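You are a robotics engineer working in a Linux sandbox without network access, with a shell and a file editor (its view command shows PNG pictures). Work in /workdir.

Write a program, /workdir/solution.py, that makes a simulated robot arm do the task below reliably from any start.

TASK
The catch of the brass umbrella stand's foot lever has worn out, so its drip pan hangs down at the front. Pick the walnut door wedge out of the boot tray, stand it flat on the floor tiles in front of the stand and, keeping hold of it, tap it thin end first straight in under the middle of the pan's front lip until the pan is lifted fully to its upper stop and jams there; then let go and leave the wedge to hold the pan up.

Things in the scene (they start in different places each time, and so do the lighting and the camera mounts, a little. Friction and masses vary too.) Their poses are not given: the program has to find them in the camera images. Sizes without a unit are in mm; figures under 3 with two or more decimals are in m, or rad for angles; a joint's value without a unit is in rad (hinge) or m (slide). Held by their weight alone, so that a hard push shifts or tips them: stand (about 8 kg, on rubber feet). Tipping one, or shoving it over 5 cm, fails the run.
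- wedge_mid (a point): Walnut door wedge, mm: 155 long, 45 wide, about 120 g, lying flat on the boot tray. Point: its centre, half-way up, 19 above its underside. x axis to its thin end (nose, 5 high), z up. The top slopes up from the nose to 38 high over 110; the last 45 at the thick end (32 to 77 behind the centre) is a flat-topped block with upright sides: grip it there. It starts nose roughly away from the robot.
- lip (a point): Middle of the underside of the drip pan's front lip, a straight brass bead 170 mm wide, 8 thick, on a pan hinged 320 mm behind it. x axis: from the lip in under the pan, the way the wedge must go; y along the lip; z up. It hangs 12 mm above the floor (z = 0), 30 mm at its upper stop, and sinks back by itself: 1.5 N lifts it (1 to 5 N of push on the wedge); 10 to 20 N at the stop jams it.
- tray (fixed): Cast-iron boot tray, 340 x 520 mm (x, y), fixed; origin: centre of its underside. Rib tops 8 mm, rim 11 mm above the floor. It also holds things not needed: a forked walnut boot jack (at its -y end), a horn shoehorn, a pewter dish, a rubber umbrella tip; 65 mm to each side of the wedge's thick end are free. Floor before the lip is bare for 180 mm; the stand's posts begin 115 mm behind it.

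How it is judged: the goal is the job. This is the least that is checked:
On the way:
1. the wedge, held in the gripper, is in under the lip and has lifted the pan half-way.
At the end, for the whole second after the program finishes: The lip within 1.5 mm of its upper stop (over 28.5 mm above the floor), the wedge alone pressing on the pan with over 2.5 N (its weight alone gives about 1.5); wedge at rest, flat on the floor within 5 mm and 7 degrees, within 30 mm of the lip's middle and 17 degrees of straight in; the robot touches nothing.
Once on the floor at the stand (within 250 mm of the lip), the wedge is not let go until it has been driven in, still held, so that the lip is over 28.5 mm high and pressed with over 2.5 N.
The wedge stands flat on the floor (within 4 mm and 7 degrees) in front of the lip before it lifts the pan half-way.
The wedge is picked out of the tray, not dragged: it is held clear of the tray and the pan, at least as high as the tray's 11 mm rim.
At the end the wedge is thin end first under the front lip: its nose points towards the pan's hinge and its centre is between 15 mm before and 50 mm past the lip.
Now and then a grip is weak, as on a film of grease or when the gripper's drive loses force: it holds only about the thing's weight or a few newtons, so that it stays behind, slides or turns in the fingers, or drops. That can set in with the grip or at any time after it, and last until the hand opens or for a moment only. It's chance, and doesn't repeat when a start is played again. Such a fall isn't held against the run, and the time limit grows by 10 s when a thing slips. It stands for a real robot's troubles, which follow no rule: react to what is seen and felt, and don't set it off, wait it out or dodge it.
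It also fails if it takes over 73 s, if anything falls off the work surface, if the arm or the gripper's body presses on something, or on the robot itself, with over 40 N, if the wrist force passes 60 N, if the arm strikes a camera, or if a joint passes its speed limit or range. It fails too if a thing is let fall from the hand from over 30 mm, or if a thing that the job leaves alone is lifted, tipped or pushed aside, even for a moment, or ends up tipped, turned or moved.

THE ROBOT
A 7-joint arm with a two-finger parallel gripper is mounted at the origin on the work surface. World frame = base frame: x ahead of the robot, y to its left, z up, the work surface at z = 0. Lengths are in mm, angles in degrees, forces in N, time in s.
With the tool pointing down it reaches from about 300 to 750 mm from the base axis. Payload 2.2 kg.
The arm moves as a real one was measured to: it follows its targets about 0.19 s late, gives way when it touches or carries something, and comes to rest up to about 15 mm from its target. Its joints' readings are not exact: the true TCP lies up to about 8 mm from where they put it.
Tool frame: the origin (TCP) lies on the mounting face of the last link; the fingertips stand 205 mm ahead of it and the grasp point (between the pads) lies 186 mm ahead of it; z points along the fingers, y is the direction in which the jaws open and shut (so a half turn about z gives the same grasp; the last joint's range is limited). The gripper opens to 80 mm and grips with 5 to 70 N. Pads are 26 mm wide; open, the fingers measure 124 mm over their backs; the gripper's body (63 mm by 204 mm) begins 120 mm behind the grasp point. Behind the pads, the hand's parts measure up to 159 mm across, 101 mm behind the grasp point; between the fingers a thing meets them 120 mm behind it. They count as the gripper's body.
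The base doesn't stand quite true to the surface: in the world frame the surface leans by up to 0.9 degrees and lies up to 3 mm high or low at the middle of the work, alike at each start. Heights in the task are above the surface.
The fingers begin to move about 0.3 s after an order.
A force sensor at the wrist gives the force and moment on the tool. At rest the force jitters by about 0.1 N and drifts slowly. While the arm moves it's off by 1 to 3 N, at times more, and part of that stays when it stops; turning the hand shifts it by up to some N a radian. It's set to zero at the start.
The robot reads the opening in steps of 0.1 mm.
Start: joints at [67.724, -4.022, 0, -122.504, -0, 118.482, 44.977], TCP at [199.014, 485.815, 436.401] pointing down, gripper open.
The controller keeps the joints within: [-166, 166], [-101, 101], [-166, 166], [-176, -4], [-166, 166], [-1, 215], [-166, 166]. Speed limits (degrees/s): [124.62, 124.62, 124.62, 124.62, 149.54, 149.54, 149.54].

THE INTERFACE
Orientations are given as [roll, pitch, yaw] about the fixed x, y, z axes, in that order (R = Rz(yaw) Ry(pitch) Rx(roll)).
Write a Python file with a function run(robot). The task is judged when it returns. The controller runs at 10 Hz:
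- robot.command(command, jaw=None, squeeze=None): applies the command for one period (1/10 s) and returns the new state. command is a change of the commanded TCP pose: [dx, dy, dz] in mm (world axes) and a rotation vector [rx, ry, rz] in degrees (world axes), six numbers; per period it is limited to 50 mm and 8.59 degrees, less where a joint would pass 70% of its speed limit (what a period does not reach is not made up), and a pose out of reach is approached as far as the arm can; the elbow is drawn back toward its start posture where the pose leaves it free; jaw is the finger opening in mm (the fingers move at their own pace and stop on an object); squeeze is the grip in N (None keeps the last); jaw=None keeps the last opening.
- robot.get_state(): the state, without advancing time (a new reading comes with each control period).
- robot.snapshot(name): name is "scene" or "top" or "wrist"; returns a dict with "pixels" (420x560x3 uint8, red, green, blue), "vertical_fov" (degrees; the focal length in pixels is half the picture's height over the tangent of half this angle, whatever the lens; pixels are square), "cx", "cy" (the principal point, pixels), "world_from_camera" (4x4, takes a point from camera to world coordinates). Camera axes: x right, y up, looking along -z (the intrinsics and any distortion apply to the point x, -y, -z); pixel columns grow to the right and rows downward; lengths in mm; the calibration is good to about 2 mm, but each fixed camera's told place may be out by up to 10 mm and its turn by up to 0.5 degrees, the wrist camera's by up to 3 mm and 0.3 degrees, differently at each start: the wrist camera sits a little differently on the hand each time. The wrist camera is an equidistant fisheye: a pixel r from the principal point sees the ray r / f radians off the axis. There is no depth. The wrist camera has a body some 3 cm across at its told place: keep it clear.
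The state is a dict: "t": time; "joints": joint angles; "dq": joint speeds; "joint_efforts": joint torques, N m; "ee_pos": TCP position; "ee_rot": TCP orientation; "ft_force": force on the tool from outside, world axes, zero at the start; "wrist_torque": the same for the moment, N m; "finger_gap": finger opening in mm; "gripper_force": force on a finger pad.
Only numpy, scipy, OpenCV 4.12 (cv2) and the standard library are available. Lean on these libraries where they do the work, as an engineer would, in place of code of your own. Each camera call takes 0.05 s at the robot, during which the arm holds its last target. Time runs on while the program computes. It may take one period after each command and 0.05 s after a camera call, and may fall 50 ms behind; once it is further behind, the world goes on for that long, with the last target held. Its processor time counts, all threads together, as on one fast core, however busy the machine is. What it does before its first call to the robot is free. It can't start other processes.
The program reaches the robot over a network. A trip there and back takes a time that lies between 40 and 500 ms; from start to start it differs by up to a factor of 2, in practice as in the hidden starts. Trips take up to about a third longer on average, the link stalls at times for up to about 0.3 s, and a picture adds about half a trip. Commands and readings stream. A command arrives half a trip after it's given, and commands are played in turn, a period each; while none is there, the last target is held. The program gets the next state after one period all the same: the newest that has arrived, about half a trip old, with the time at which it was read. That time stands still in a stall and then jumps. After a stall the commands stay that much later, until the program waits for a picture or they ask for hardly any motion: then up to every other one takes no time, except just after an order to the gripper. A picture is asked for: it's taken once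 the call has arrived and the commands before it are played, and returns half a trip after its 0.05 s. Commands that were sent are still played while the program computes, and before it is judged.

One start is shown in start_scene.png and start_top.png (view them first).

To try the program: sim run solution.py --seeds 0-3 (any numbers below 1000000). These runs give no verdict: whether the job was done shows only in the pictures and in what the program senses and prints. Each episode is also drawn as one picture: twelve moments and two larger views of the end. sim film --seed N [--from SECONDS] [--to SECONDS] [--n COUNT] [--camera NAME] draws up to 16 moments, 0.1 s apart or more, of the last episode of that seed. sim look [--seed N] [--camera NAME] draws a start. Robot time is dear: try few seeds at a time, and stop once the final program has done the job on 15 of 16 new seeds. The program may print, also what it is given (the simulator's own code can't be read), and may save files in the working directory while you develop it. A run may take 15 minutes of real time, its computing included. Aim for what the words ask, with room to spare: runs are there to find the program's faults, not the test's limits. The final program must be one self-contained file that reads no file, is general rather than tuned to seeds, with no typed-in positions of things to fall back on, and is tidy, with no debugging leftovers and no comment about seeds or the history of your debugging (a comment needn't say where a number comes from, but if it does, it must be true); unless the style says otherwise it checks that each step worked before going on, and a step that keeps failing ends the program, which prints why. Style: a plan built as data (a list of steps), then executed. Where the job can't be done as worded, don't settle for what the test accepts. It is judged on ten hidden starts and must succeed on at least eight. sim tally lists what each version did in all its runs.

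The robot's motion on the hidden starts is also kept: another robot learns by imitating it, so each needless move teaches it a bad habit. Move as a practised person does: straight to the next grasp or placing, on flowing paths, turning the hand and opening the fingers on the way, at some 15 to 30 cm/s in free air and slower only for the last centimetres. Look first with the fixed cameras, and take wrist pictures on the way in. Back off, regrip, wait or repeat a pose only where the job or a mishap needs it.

View /workdir/start_scene.png

View /workdir/start_top.png

```bash
cd /workdir; ls -la; sim --help; sim run --help; sim look --help; sim film --help; nproc; python3 -c "import cv2,scipy,numpy;print(cv2.__version__,scipy.__version__,numpy.__version__)"
```

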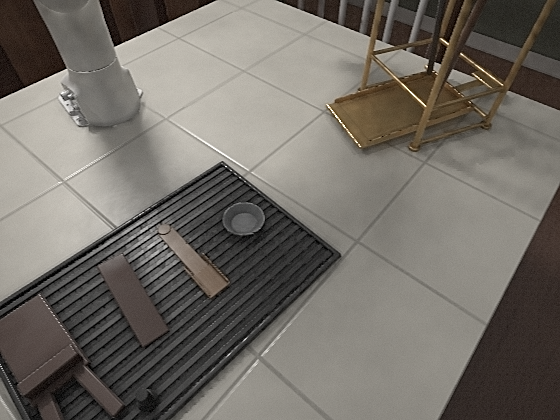

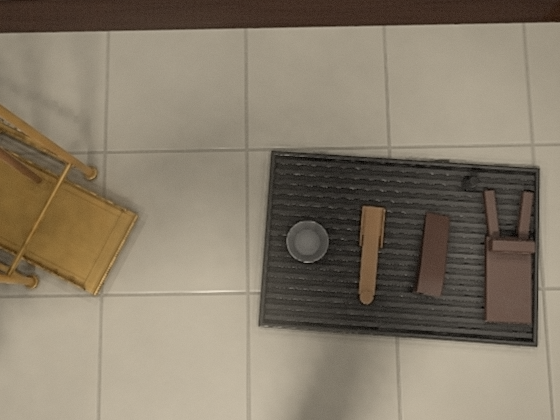

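```text
total 660
drwxr-xr-x  3 agent agent   4096 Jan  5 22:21 .
drwxr-xr-x 23 root  root    4096 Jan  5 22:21 ..
drwxr-xr-x  2 agent agent   4096 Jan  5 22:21 pics
-rw-r--r--  1 agent agent 371135 Jan  1  1970 start_scene.png
-rw-r--r--  1 agent agent 287289 Jan  1  1970 start_top.png
usage: sim [-h] {run,look,film,tally} ...

positional arguments:
  {run,look,film,tally}

options:
  -h, --help            show this help message and exit
usage: sim run [-h] [--seeds SEEDS] [--film] program

positional arguments:
  program

options:
  -h, --help     show this help message and exit
  --seeds SEEDS
  --film
usage: sim look [-h] [--seed SEED] [--camera CAMERA]

options:
  -h, --help       show this help message and exit
  --seed SEED
  --camera CAMERA
usage: sim film [-h] [--seed SEED] [--from START] [--to STOP] [--n N]
                [--camera CAMERA]

options:
  -h, --help       show this help message and exit
  --seed SEED
  --from START
  --to STOP
  --n N
  --camera CAMERA
4
4.12.0 1.16.1 2.3.5
```

```bash
cd /workdir; for s in 0 1; do for c in scene top wrist; do sim look --seed $s --camera $c; done; done; sim look --seed 2; ls -la pics; sim tally
```

```text
picture: /workdir/pics/look_1.png
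picture: /workdir/pics/look_2.png
picture: /workdir/pics/look_3.png
picture: /workdir/pics/look_4.png
picture: /workdir/pics/look_5.png
picture: /workdir/pics/look_6.png
picture: /workdir/pics/look_7.png
total 2312
drwxr-xr-x 2 agent agent   4096 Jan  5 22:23 .
drwxr-xr-x 3 agent agent   4096 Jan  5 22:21 ..
-rw-r--r-- 1 agent agent 359143 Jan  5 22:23 look_1.png
-rw-r--r-- 1 agent agent 295311 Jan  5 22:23 look_2.png
-rw-r--r-- 1 agent agent 339591 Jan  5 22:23 look_3.png
-rw-r--r-- 1 agent agent 363441 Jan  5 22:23 look_4.png
-rw-r--r-- 1 agent agent 282785 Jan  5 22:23 look_5.png
-rw-r--r-- 1 agent agent 341934 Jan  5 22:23 look_6.png
-rw-r--r-- 1 agent agent 364439 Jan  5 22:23 look_7.png
no runs yet
```

```bash
cd /workdir; mkdir -p dev data; cat > dev/cap.py <<'E'
import numpy as np, pickle, os, time
def run(robot):
    d={'state':robot.get_state()}
    for c in ('scene','top','wrist'):
        d[c]=robot.snapshot(c)
        print(c, robot.get_state()['t'], {k:(np.round(v,3).tolist()) for k,v in d[c].items() if k!='pixels'})
    print(d['state'], os.getcwd())
    pickle.dump(d,open('/workdir/data/cap_%d.pkl'%(time.time()*1000),'wb'))
E
time sim run dev/cap.py --seeds 0-3; ls data
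```

View /workdir/pics/look_3.png

```text
seed 0: ran (2.37 s)
  peaks (forces smoothed over 0.04 s; joint_speed as a share of its limit): {'wrist_N': 0.03, 'joint_speed': 0.0}
  printed:
    scene 0.2417 {'vertical_fov': 56.918, 'cx': 281.049, 'cy': 203.578, 'world_from_camera': [[0.804, -0.464, 0.372, 816.252], [0.595, 0.634, -0.494, -358.505], [-0.006, 0.619, 0.786, 640.585], [0.0, 0.0, 0.0, 1.0]]}
    top 0.6167 {'vertical_fov': 37.714, 'cx': 274.968, 'cy': 219.119, 'world_from_camera': [[-0.01, 0.992, -0.126, 406.259], [-1.0, -0.009, 0.011, 14.767], [0.01, 0.126, 0.992, 1184.235], [0.0, 0.0, 0.0, 1.0]]}
    wrist 0.9417 {'vertical_fov': 59.854, 'cx': 276.274, 'cy': 208.492, 'world_from_camera': [[0.925, 0.366, 0.099, 209.455], [-0.379, 0.893, 0.244, 567.448], [0.001, -0.263, 0.965, 418.103], [0.0, 0.0, 0.0, 1.0]]}
    {'t': 0.0, 'joints': array([ 6.77234973e+01, -4.05716876e+00, -8.10655291e-03, -1.22455283e+02,
           -1.02894895e-04,  1.18487530e+02,  4.49774037e+01]), 'dq': array([-0.19170923, -0.07530504, -0.15425076,  0.02918255,  0.09882907,
            0.30100822,  0.01810149]), 'joint_efforts': array([-4.09038915e-02, -2.73374977e+01, -8.08808172e-03,  2.25238071e+01,
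            5.67592770e-01,  2.35717253e+00,  4.57080755e-02]), 'ee_pos': array([199.13426427, 485.90874587, 437.12629822]), 'ee_rot': array([-1.79999517e+02, -8.94163810e-02,  6.77152425e+01]), 'ft_force': array([0., 0., 0.]), 'wrist_torque': array([-0.00258834, -0.00167424, -0.00389328]), 'gripper_force': 0.0, 'finger_gap': 80.52000000000001} /workdir
seed 1: ran (2.02 s)
  peaks (forces smoothed over 0.04 s; joint_speed as a share of its limit): {'wrist_N': 0.03, 'joint_speed': 0.0}
  printed:
    scene 0.1917 {'vertical_fov': 56.918, 'cx': 281.049, 'cy': 203.578, 'world_from_camera': [[0.818, -0.432, 0.38, 820.653], [0.575, 0.613, -0.541, -379.11], [0.001, 0.661, 0.75, 598.54], [0.0, 0.0, 0.0, 1.0]]}
    top 0.4 {'vertical_fov': 37.714, 'cx': 274.968, 'cy': 219.119, 'world_from_camera': [[-0.02, 0.991, -0.136, 383.857], [-1.0, -0.019, 0.005, 27.002], [0.002, 0.136, 0.991, 1202.08], [0.0, 0.0, 0.0, 1.0]]}
    wrist 0.6167 {'vertical_fov': 59.854, 'cx': 276.274, 'cy': 208.492, 'world_from_camera': [[0.925, 0.366, 0.099, 209.457], [-0.379, 0.893, 0.244, 567.447], [0.001, -0.263, 0.965, 418.105], [0.0, 0.0, 0.0, 1.0]]}
    {'t': 0.0, 'joints': array([ 6.77236387e+01, -4.05703916e+00, -8.30376744e-03, -1.22455423e+02,
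           -6.29471490e-05,  1.18487904e+02,  4.49771241e+01]), 'dq': array([-0.16397743, -0.0048762 ,  0.20756442,  0.19324251,  0.12263424,
            0.15705854,  0.07243314]), 'joint_efforts': array([-3.17243560e-02, -2.72691932e+01,  2.47483632e-02,  2.26051159e+01,
            6.28437518e-01,  2.38340623e+00,  4.46386113e-02]), 'ee_pos': array([199.13487492, 485.90892816, 437.12454311]), 'ee_rot': array([-1.79999468e+02, -8.95200678e-02,  6.77154476e+01]), 'ft_force': array([0., 0., 0.]), 'wrist_torque': array([ 0.00384192, -0.00879015,  0.00260065]), 'gripper_force': 0.0, 'finger_gap': 80.52000000000001} /workdir
seed 2: ran (2.39 s)
  peaks (forces smoothed over 0.04 s; joint_speed as a share of its limit): {'wrist_N': 0.03, 'joint_speed': 0.0}
  printed:
    scene 0.2833 {'vertical_fov': 56.918, 'cx': 281.049, 'cy': 203.578, 'world_from_camera': [[0.793, -0.47, 0.387, 834.225], [0.609, 0.633, -0.478, -349.281], [-0.02, 0.615, 0.788, 622.256], [0.0, 0.0, 0.0, 1.0]]}
    top 0.6417 {'vertical_fov': 37.714, 'cx': 274.968, 'cy': 219.119, 'world_from_camera': [[0.014, 0.991, -0.133, 398.822], [-0.999, 0.018, 0.032, 42.127], [0.034, 0.132, 0.991, 1211.687], [0.0, 0.0, 0.0, 1.0]]}
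    wrist 0.9917 {'vertical_fov': 59.854, 'cx': 276.274, 'cy': 208.492, 'world_from_camera': [[0.925, 0.366, 0.099, 209.458], [-0.379, 0.893, 0.244, 567.445], [0.001, -0.263, 0.965, 418.107], [0.0, 0.0, 0.0, 1.0]]}
    {'t': 0.0, 'joints': array([ 6.77238290e+01, -4.05703432e+00, -8.21281561e-03, -1.22455296e+02,
           -2.16802299e-04,  1.18488018e+02,  4.49772184e+01]), 'dq': array([ 0.11615168,  0.07078903,  0.11645774, -0.10907309,  0.09922343,
            0.06029397,  0.01381152]), 'joint_efforts': array([ -0.04213613, -27.33188897,  -0.07733806,  22.52306203,
             0.58630551,   2.36180826,  -0.028174  ]), 'ee_pos': array([199.13287656, 485.91050729, 437.12570914]), 'ee_rot': array([-1.79999610e+02, -8.97562553e-02,  6.77157078e+01]), 'ft_force': array([0., 0., 0.]), 'wrist_torque': array([ 0.00096758,  0.0050479 , -0.00274928]), 'gripper_force': 0.0, 'finger_gap': 80.52000000000001} /workdir
seed 3: ran (2.15 s)
  peaks (forces smoothed over 0.04 s; joint_speed as a share of its limit): {'wrist_N': 0.03, 'joint_speed': 0.0}
  printed:
    scene 0.2083 {'vertical_fov': 56.918, 'cx': 281.049, 'cy': 203.578, 'world_from_camera': [[0.796, -0.469, 0.383, 834.755], [0.605, 0.628, -0.489, -363.805], [-0.011, 0.621, 0.784, 623.943], [0.0, 0.0, 0.0, 1.0]]}
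    top 0.4667 {'vertical_fov': 37.714, 'cx': 274.968, 'cy': 219.119, 'world_from_camera': [[0.023, 0.995, -0.101, 411.386], [-1.0, 0.024, 0.001, 25.579], [0.003, 0.101, 0.995, 1211.857], [0.0, 0.0, 0.0, 1.0]]}
    wrist 0.7667 {'vertical_fov': 59.854, 'cx': 276.274, 'cy': 208.492, 'world_from_camera': [[0.925, 0.366, 0.099, 209.455], [-0.379, 0.893, 0.244, 567.447], [0.001, -0.263, 0.965, 418.104], [0.0, 0.0, 0.0, 1.0]]}
    {'t': 0.0, 'joints': array([ 6.77236919e+01, -4.05705976e+00, -8.35405917e-03, -1.22455312e+02,
            1.27381228e-04,  1.18487830e+02,  4.49772630e+01]), 'dq': array([ 0.01716069,  0.10821731, -0.03461661, -0.06491825,  0.00734519,
           -0.10228014, -0.01091937]), 'joint_efforts': array([ 2.72107026e-02, -2.73027206e+01, -4.16770489e-02,  2.24606828e+01,
            5.84529715e-01,  2.40145388e+00,  5.88940446e-02]), 'ee_pos': array([199.13478841, 485.90922919, 437.12552261]), 'ee_rot': array([-1.79999297e+02, -8.95776610e-02,  6.77152210e+01]), 'ft_force': array([0., 0., 0.]), 'wrist_torque': array([-0.00255697, -0.00355465, -0.00543567]), 'gripper_force': 0.0, 'finger_gap': 80.52000000000001} /workdir
4 run
cap_1799187875880.pkl
cap_1799187875949.pkl
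cap_1799187875950.pkl
cap_1799187876543.pkl

real	0m5.107s
user	0m0.030s
sys	0m0.004s
```

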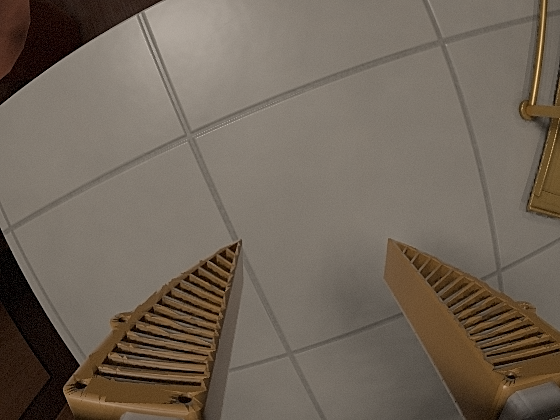

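```bash
cd /workdir; rm data/*; sed -i '/print/d' dev/cap.py; for s in $(seq 0 15); do sim run dev/cap.py --seeds $s >/dev/null; mv data/cap_*.pkl data/s$s.pkl; done
cat > dev/mont.py <<'E'
import pickle,cv2,numpy as np
for c in ('top','scene','wrist'):
    ims=[pickle.load(open(f'data/s{s}.pkl','rb'))[c]['pixels'][...,::-1] for s in range(16)]
    m=np.vstack([np.hstack(ims[i*4:i*4+4]) for i in range(4)])
    cv2.imwrite(f'data/m_{c}.png',m)
E
python3 dev/mont.py
```

View /workdir/data/m_top.png

View /workdir/data/m_scene.png

View /workdir/data/m_wrist.png

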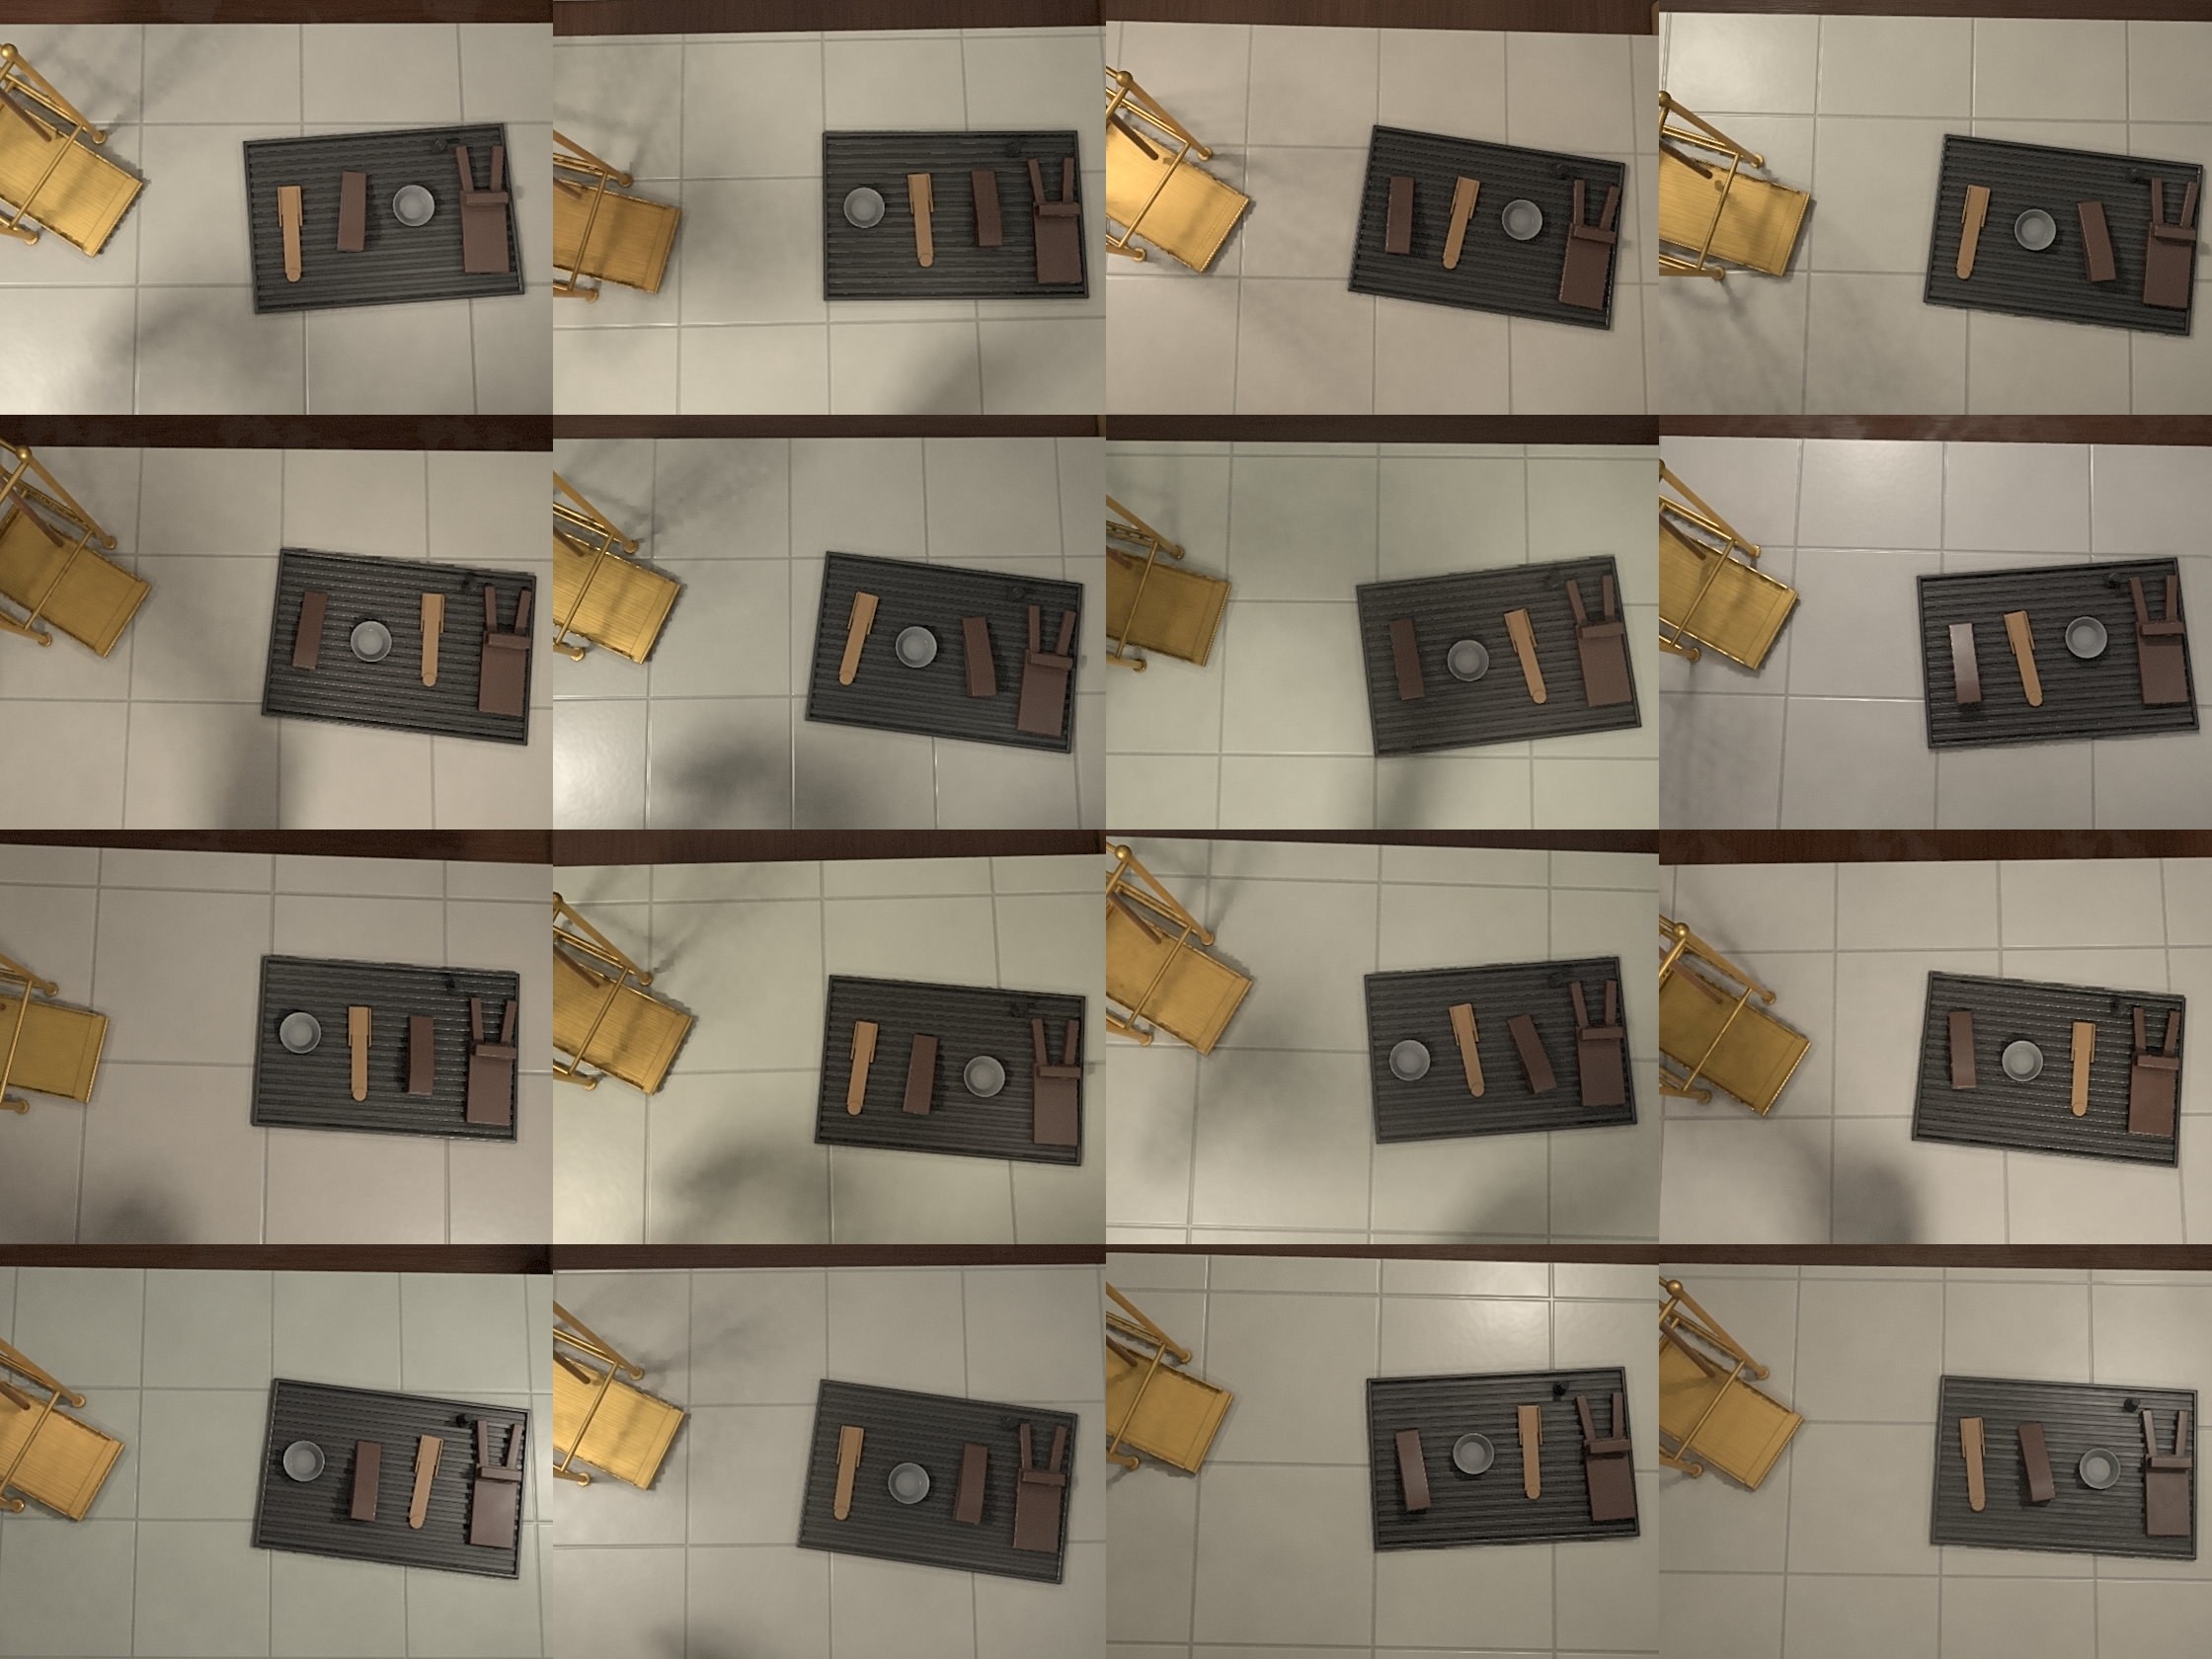

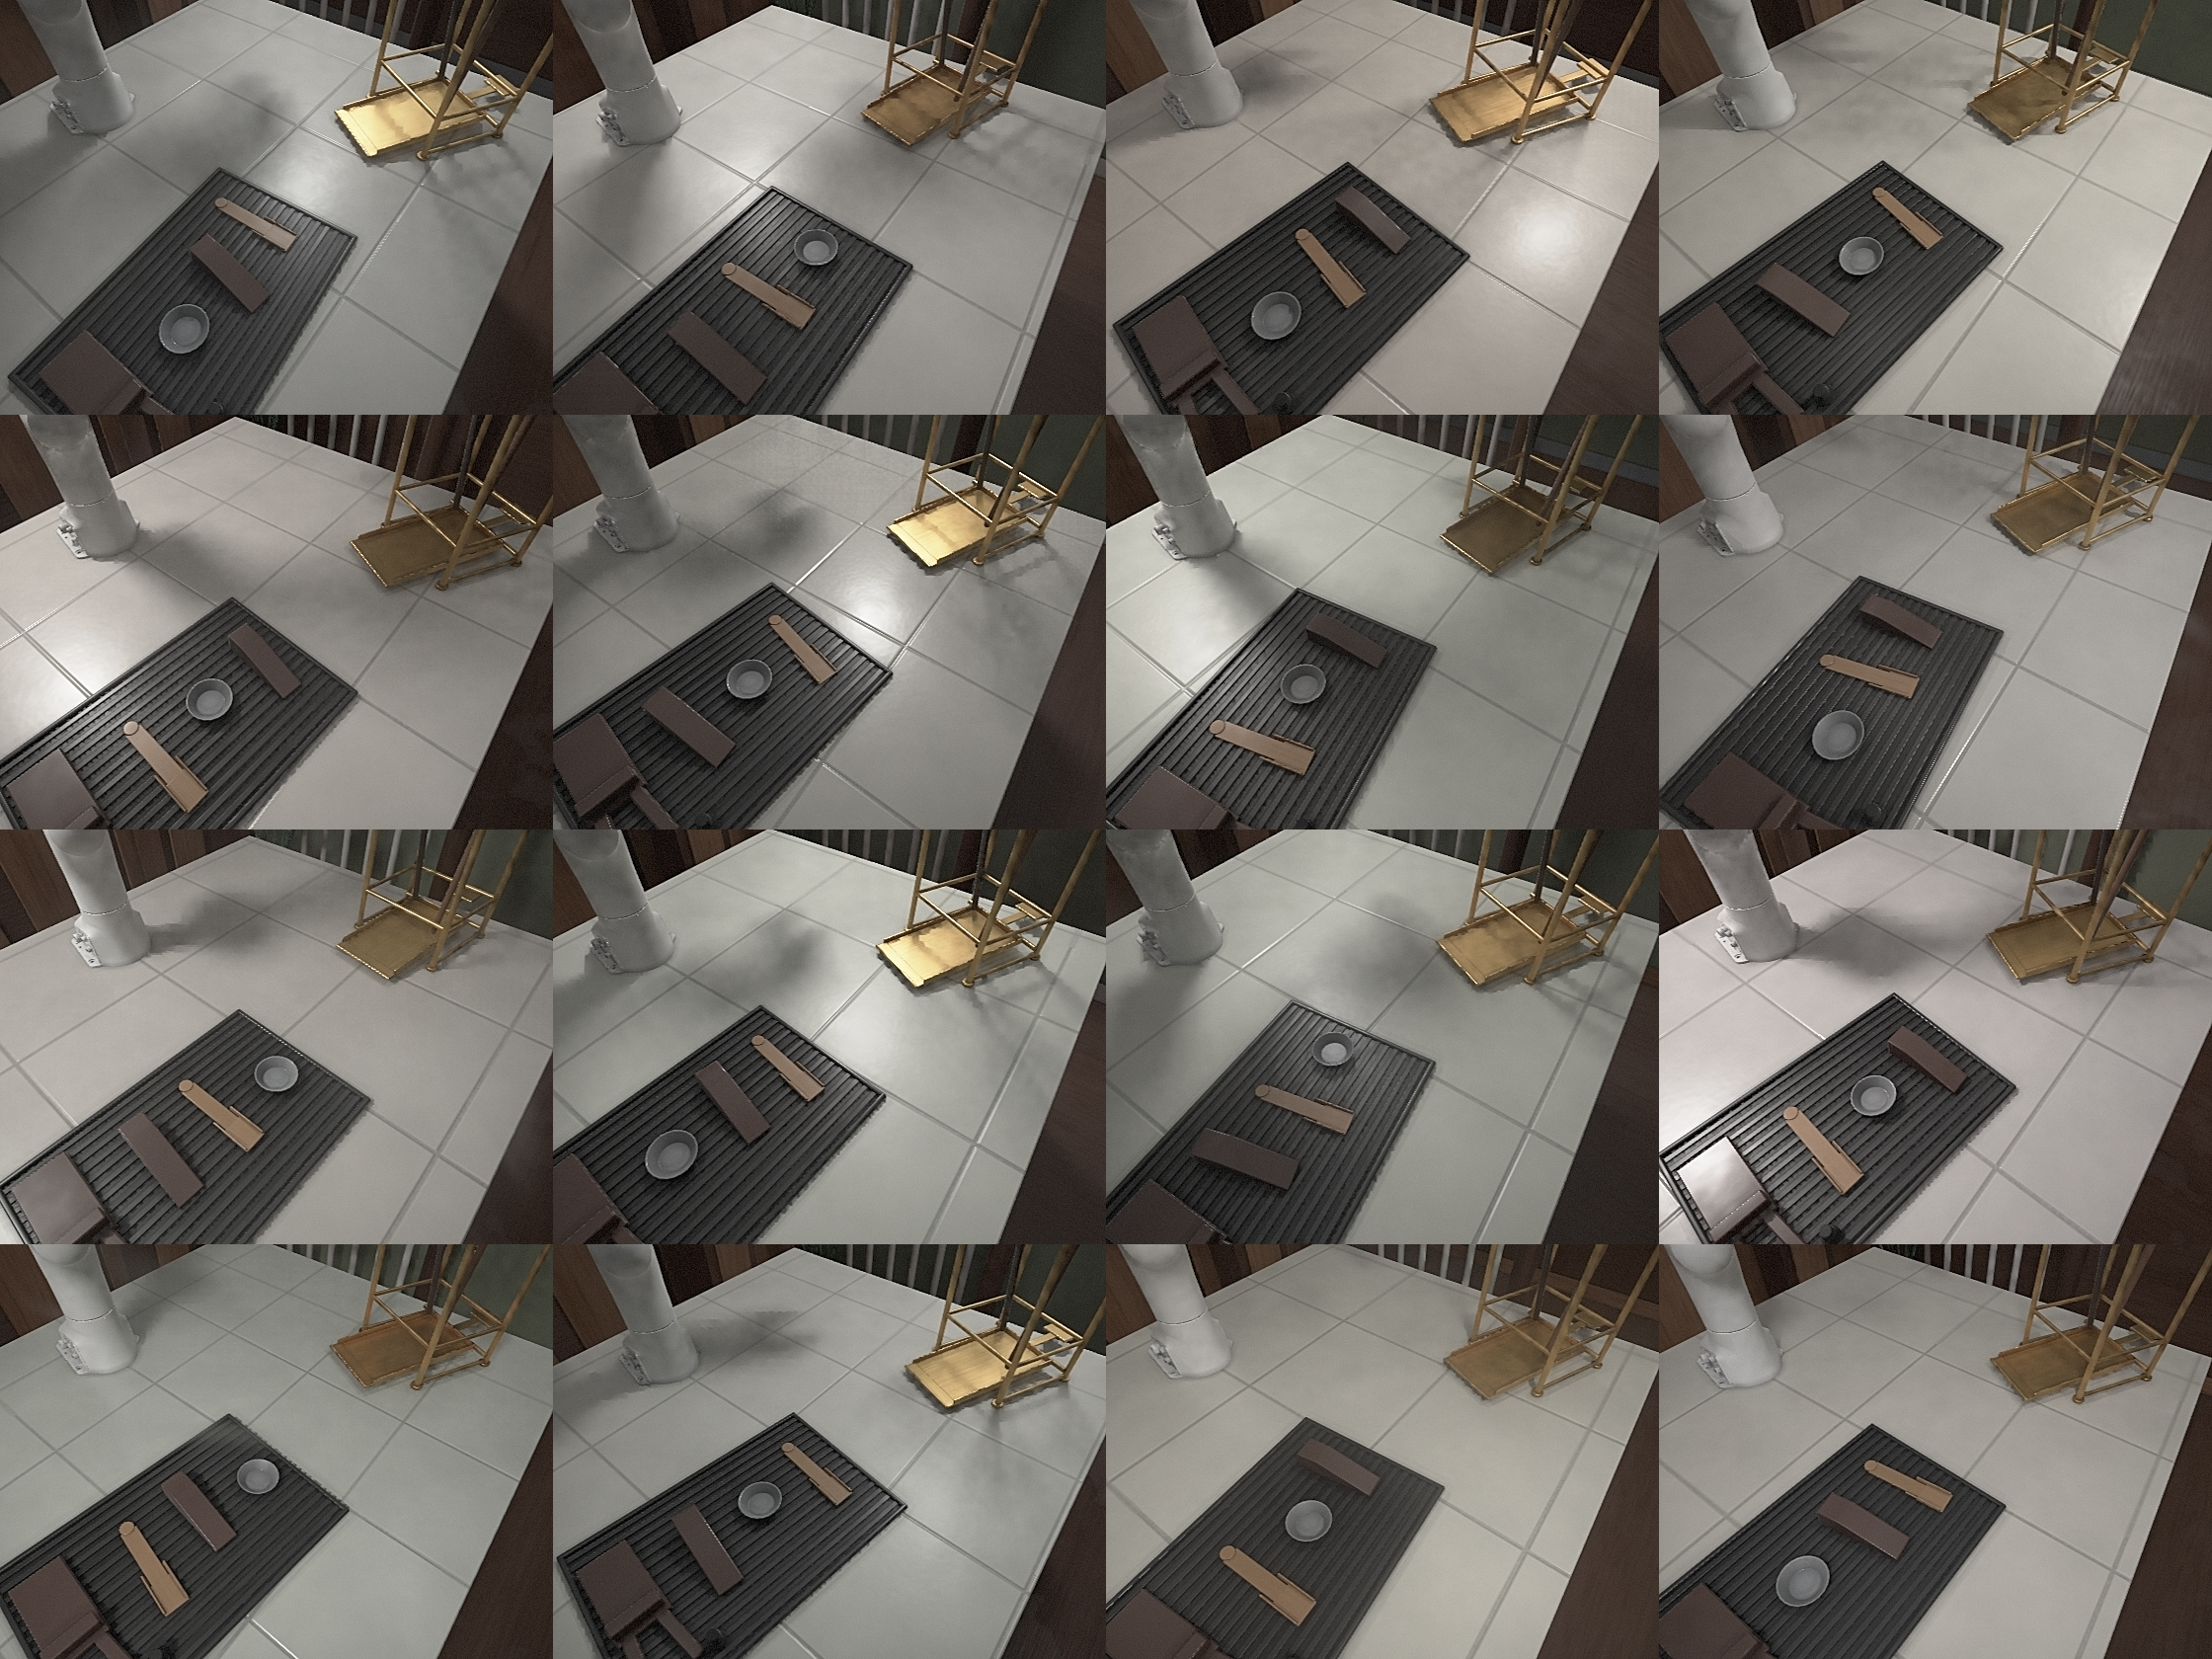

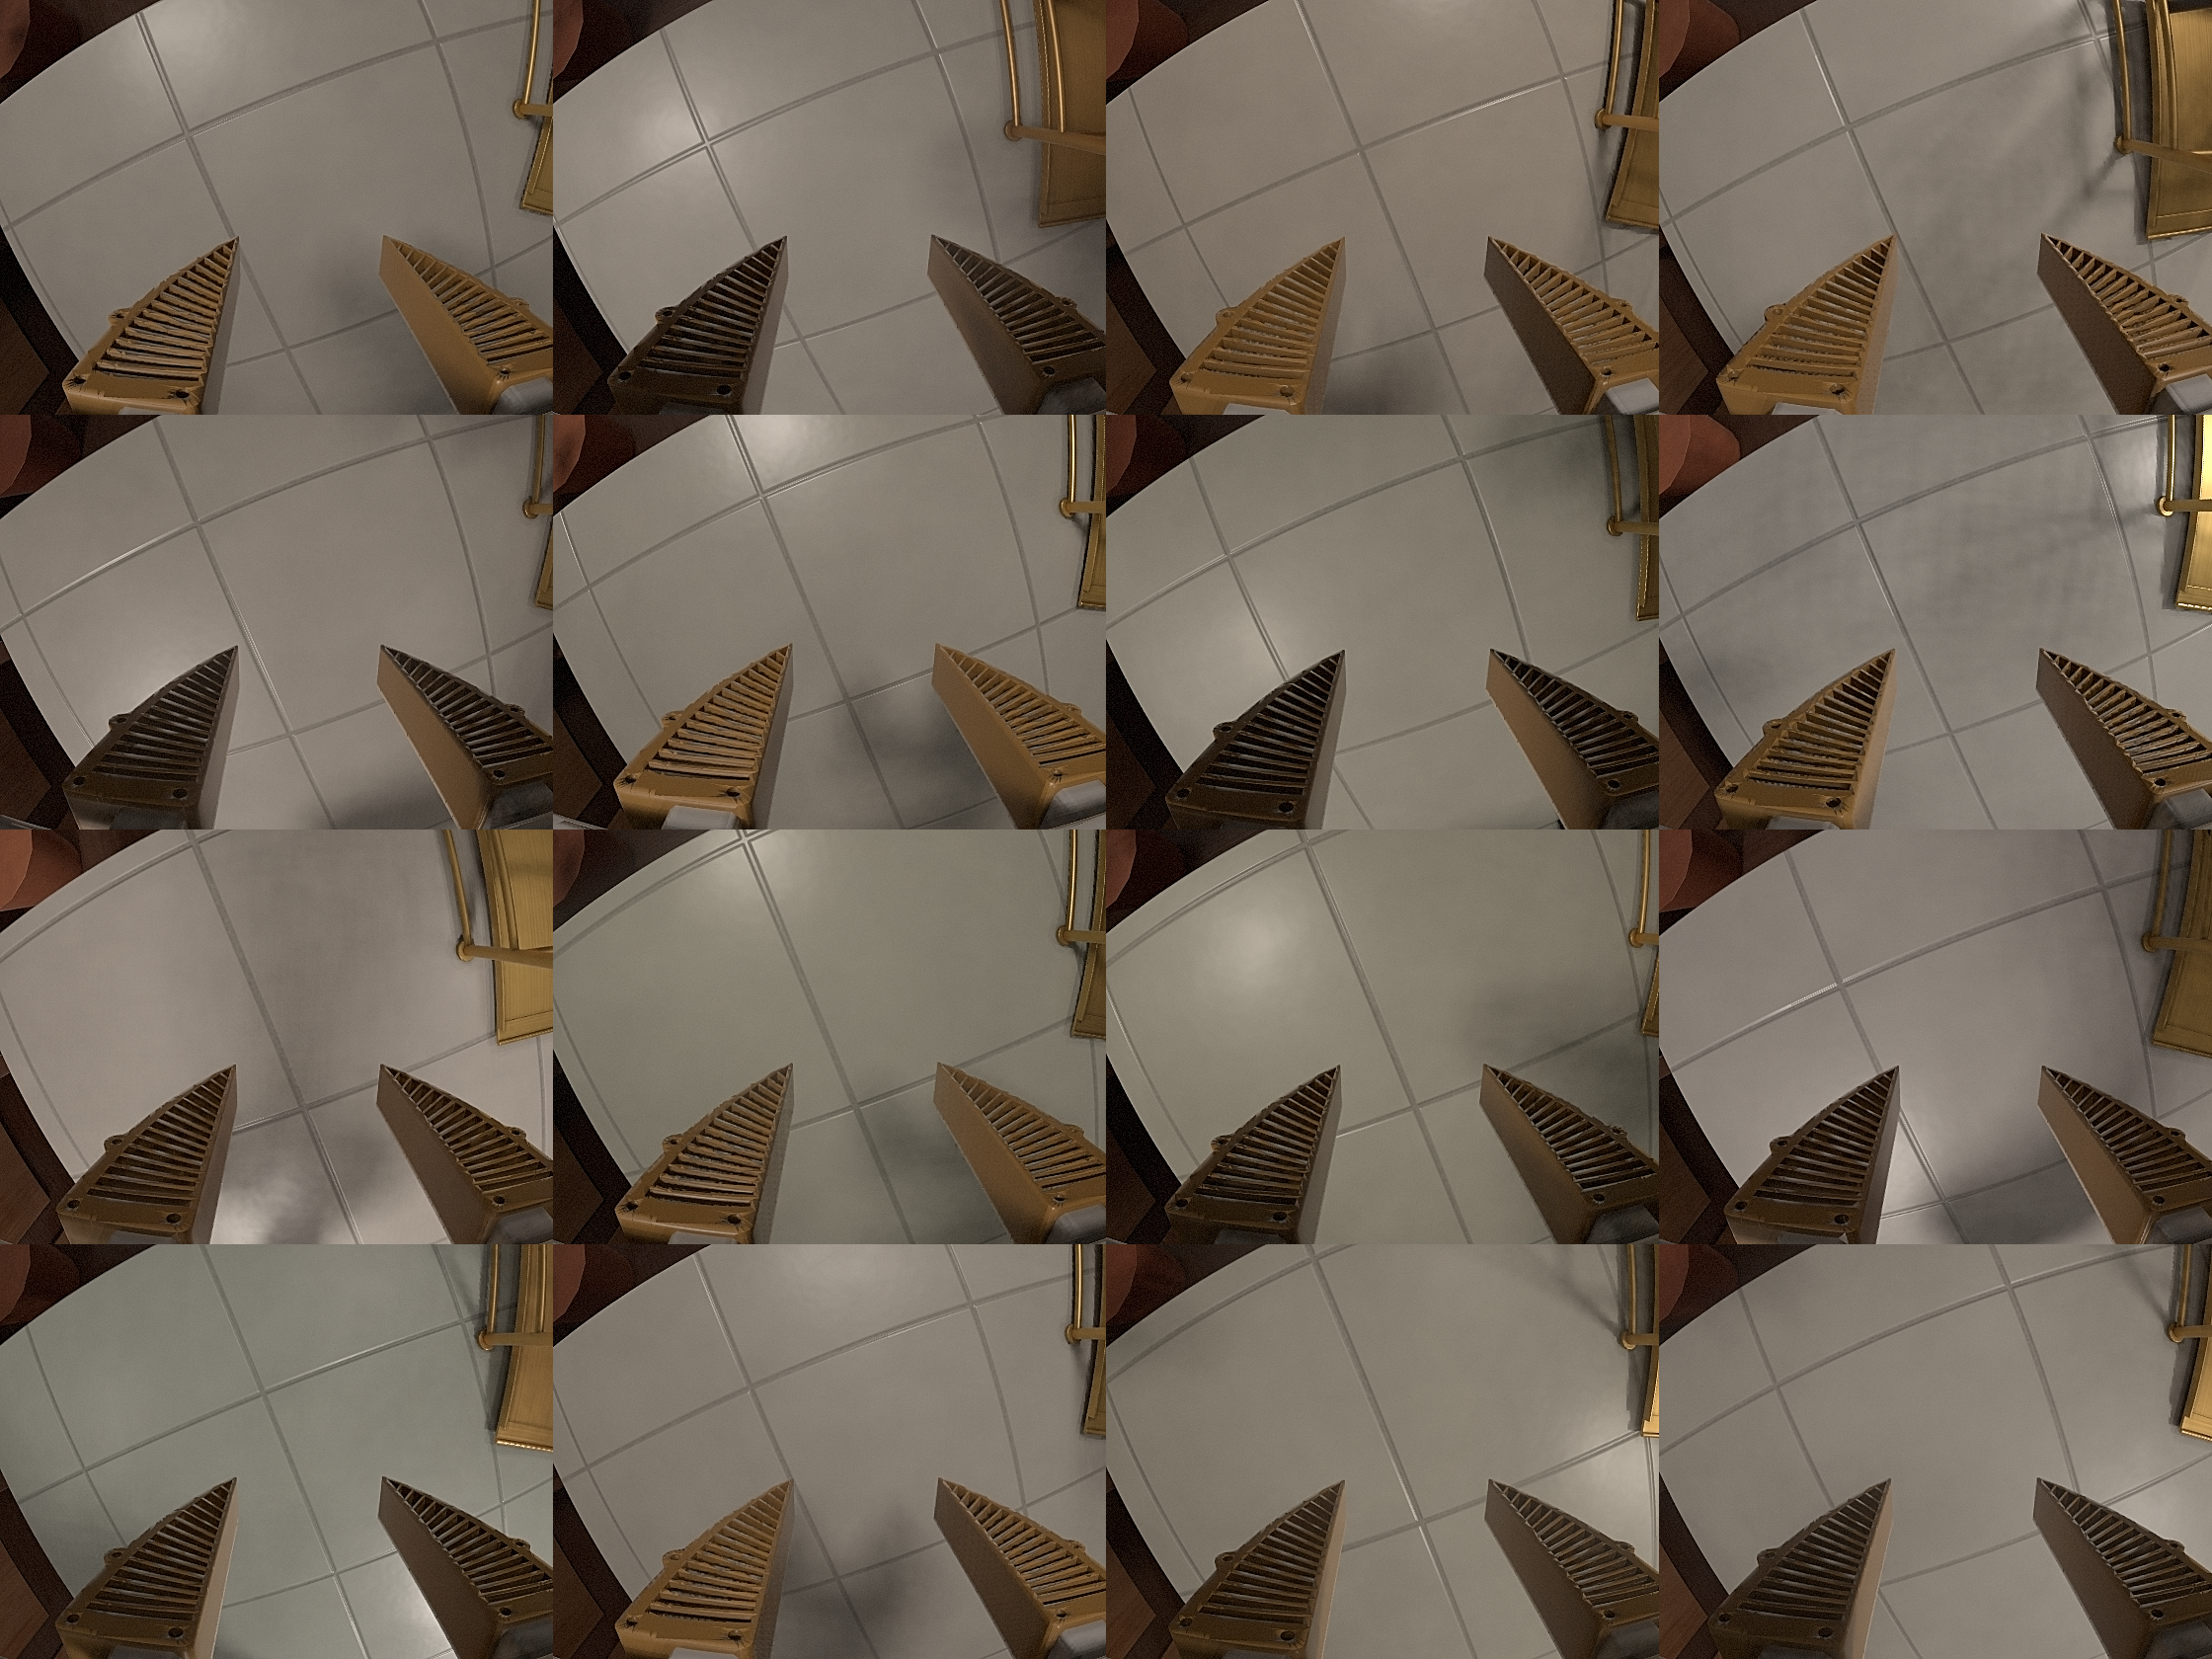

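```bash
cd /workdir; cat > dev/z.py <<'E'
import pickle,cv2,numpy as np
rows=[]
for s in (0,6,7):
    d=pickle.load(open(f'data/s{s}.pkl','rb'))
    t=d['top']['pixels'][...,::-1]; sc=d['scene']['pixels'][...,::-1]
    a=t[110:290,0:170]; b=sc[20:200,315:485]; c=t[150:330,(290 if s==0 else 250):][:,:150]
    rows.append(cv2.resize(np.hstack([a,b,c]),None,fx=3.5,fy=3.5,interpolation=cv2.INTER_CUBIC))
cv2.imwrite('data/z.png',np.vstack(rows))
E
python3 dev/z.py
```

View /workdir/data/z.png

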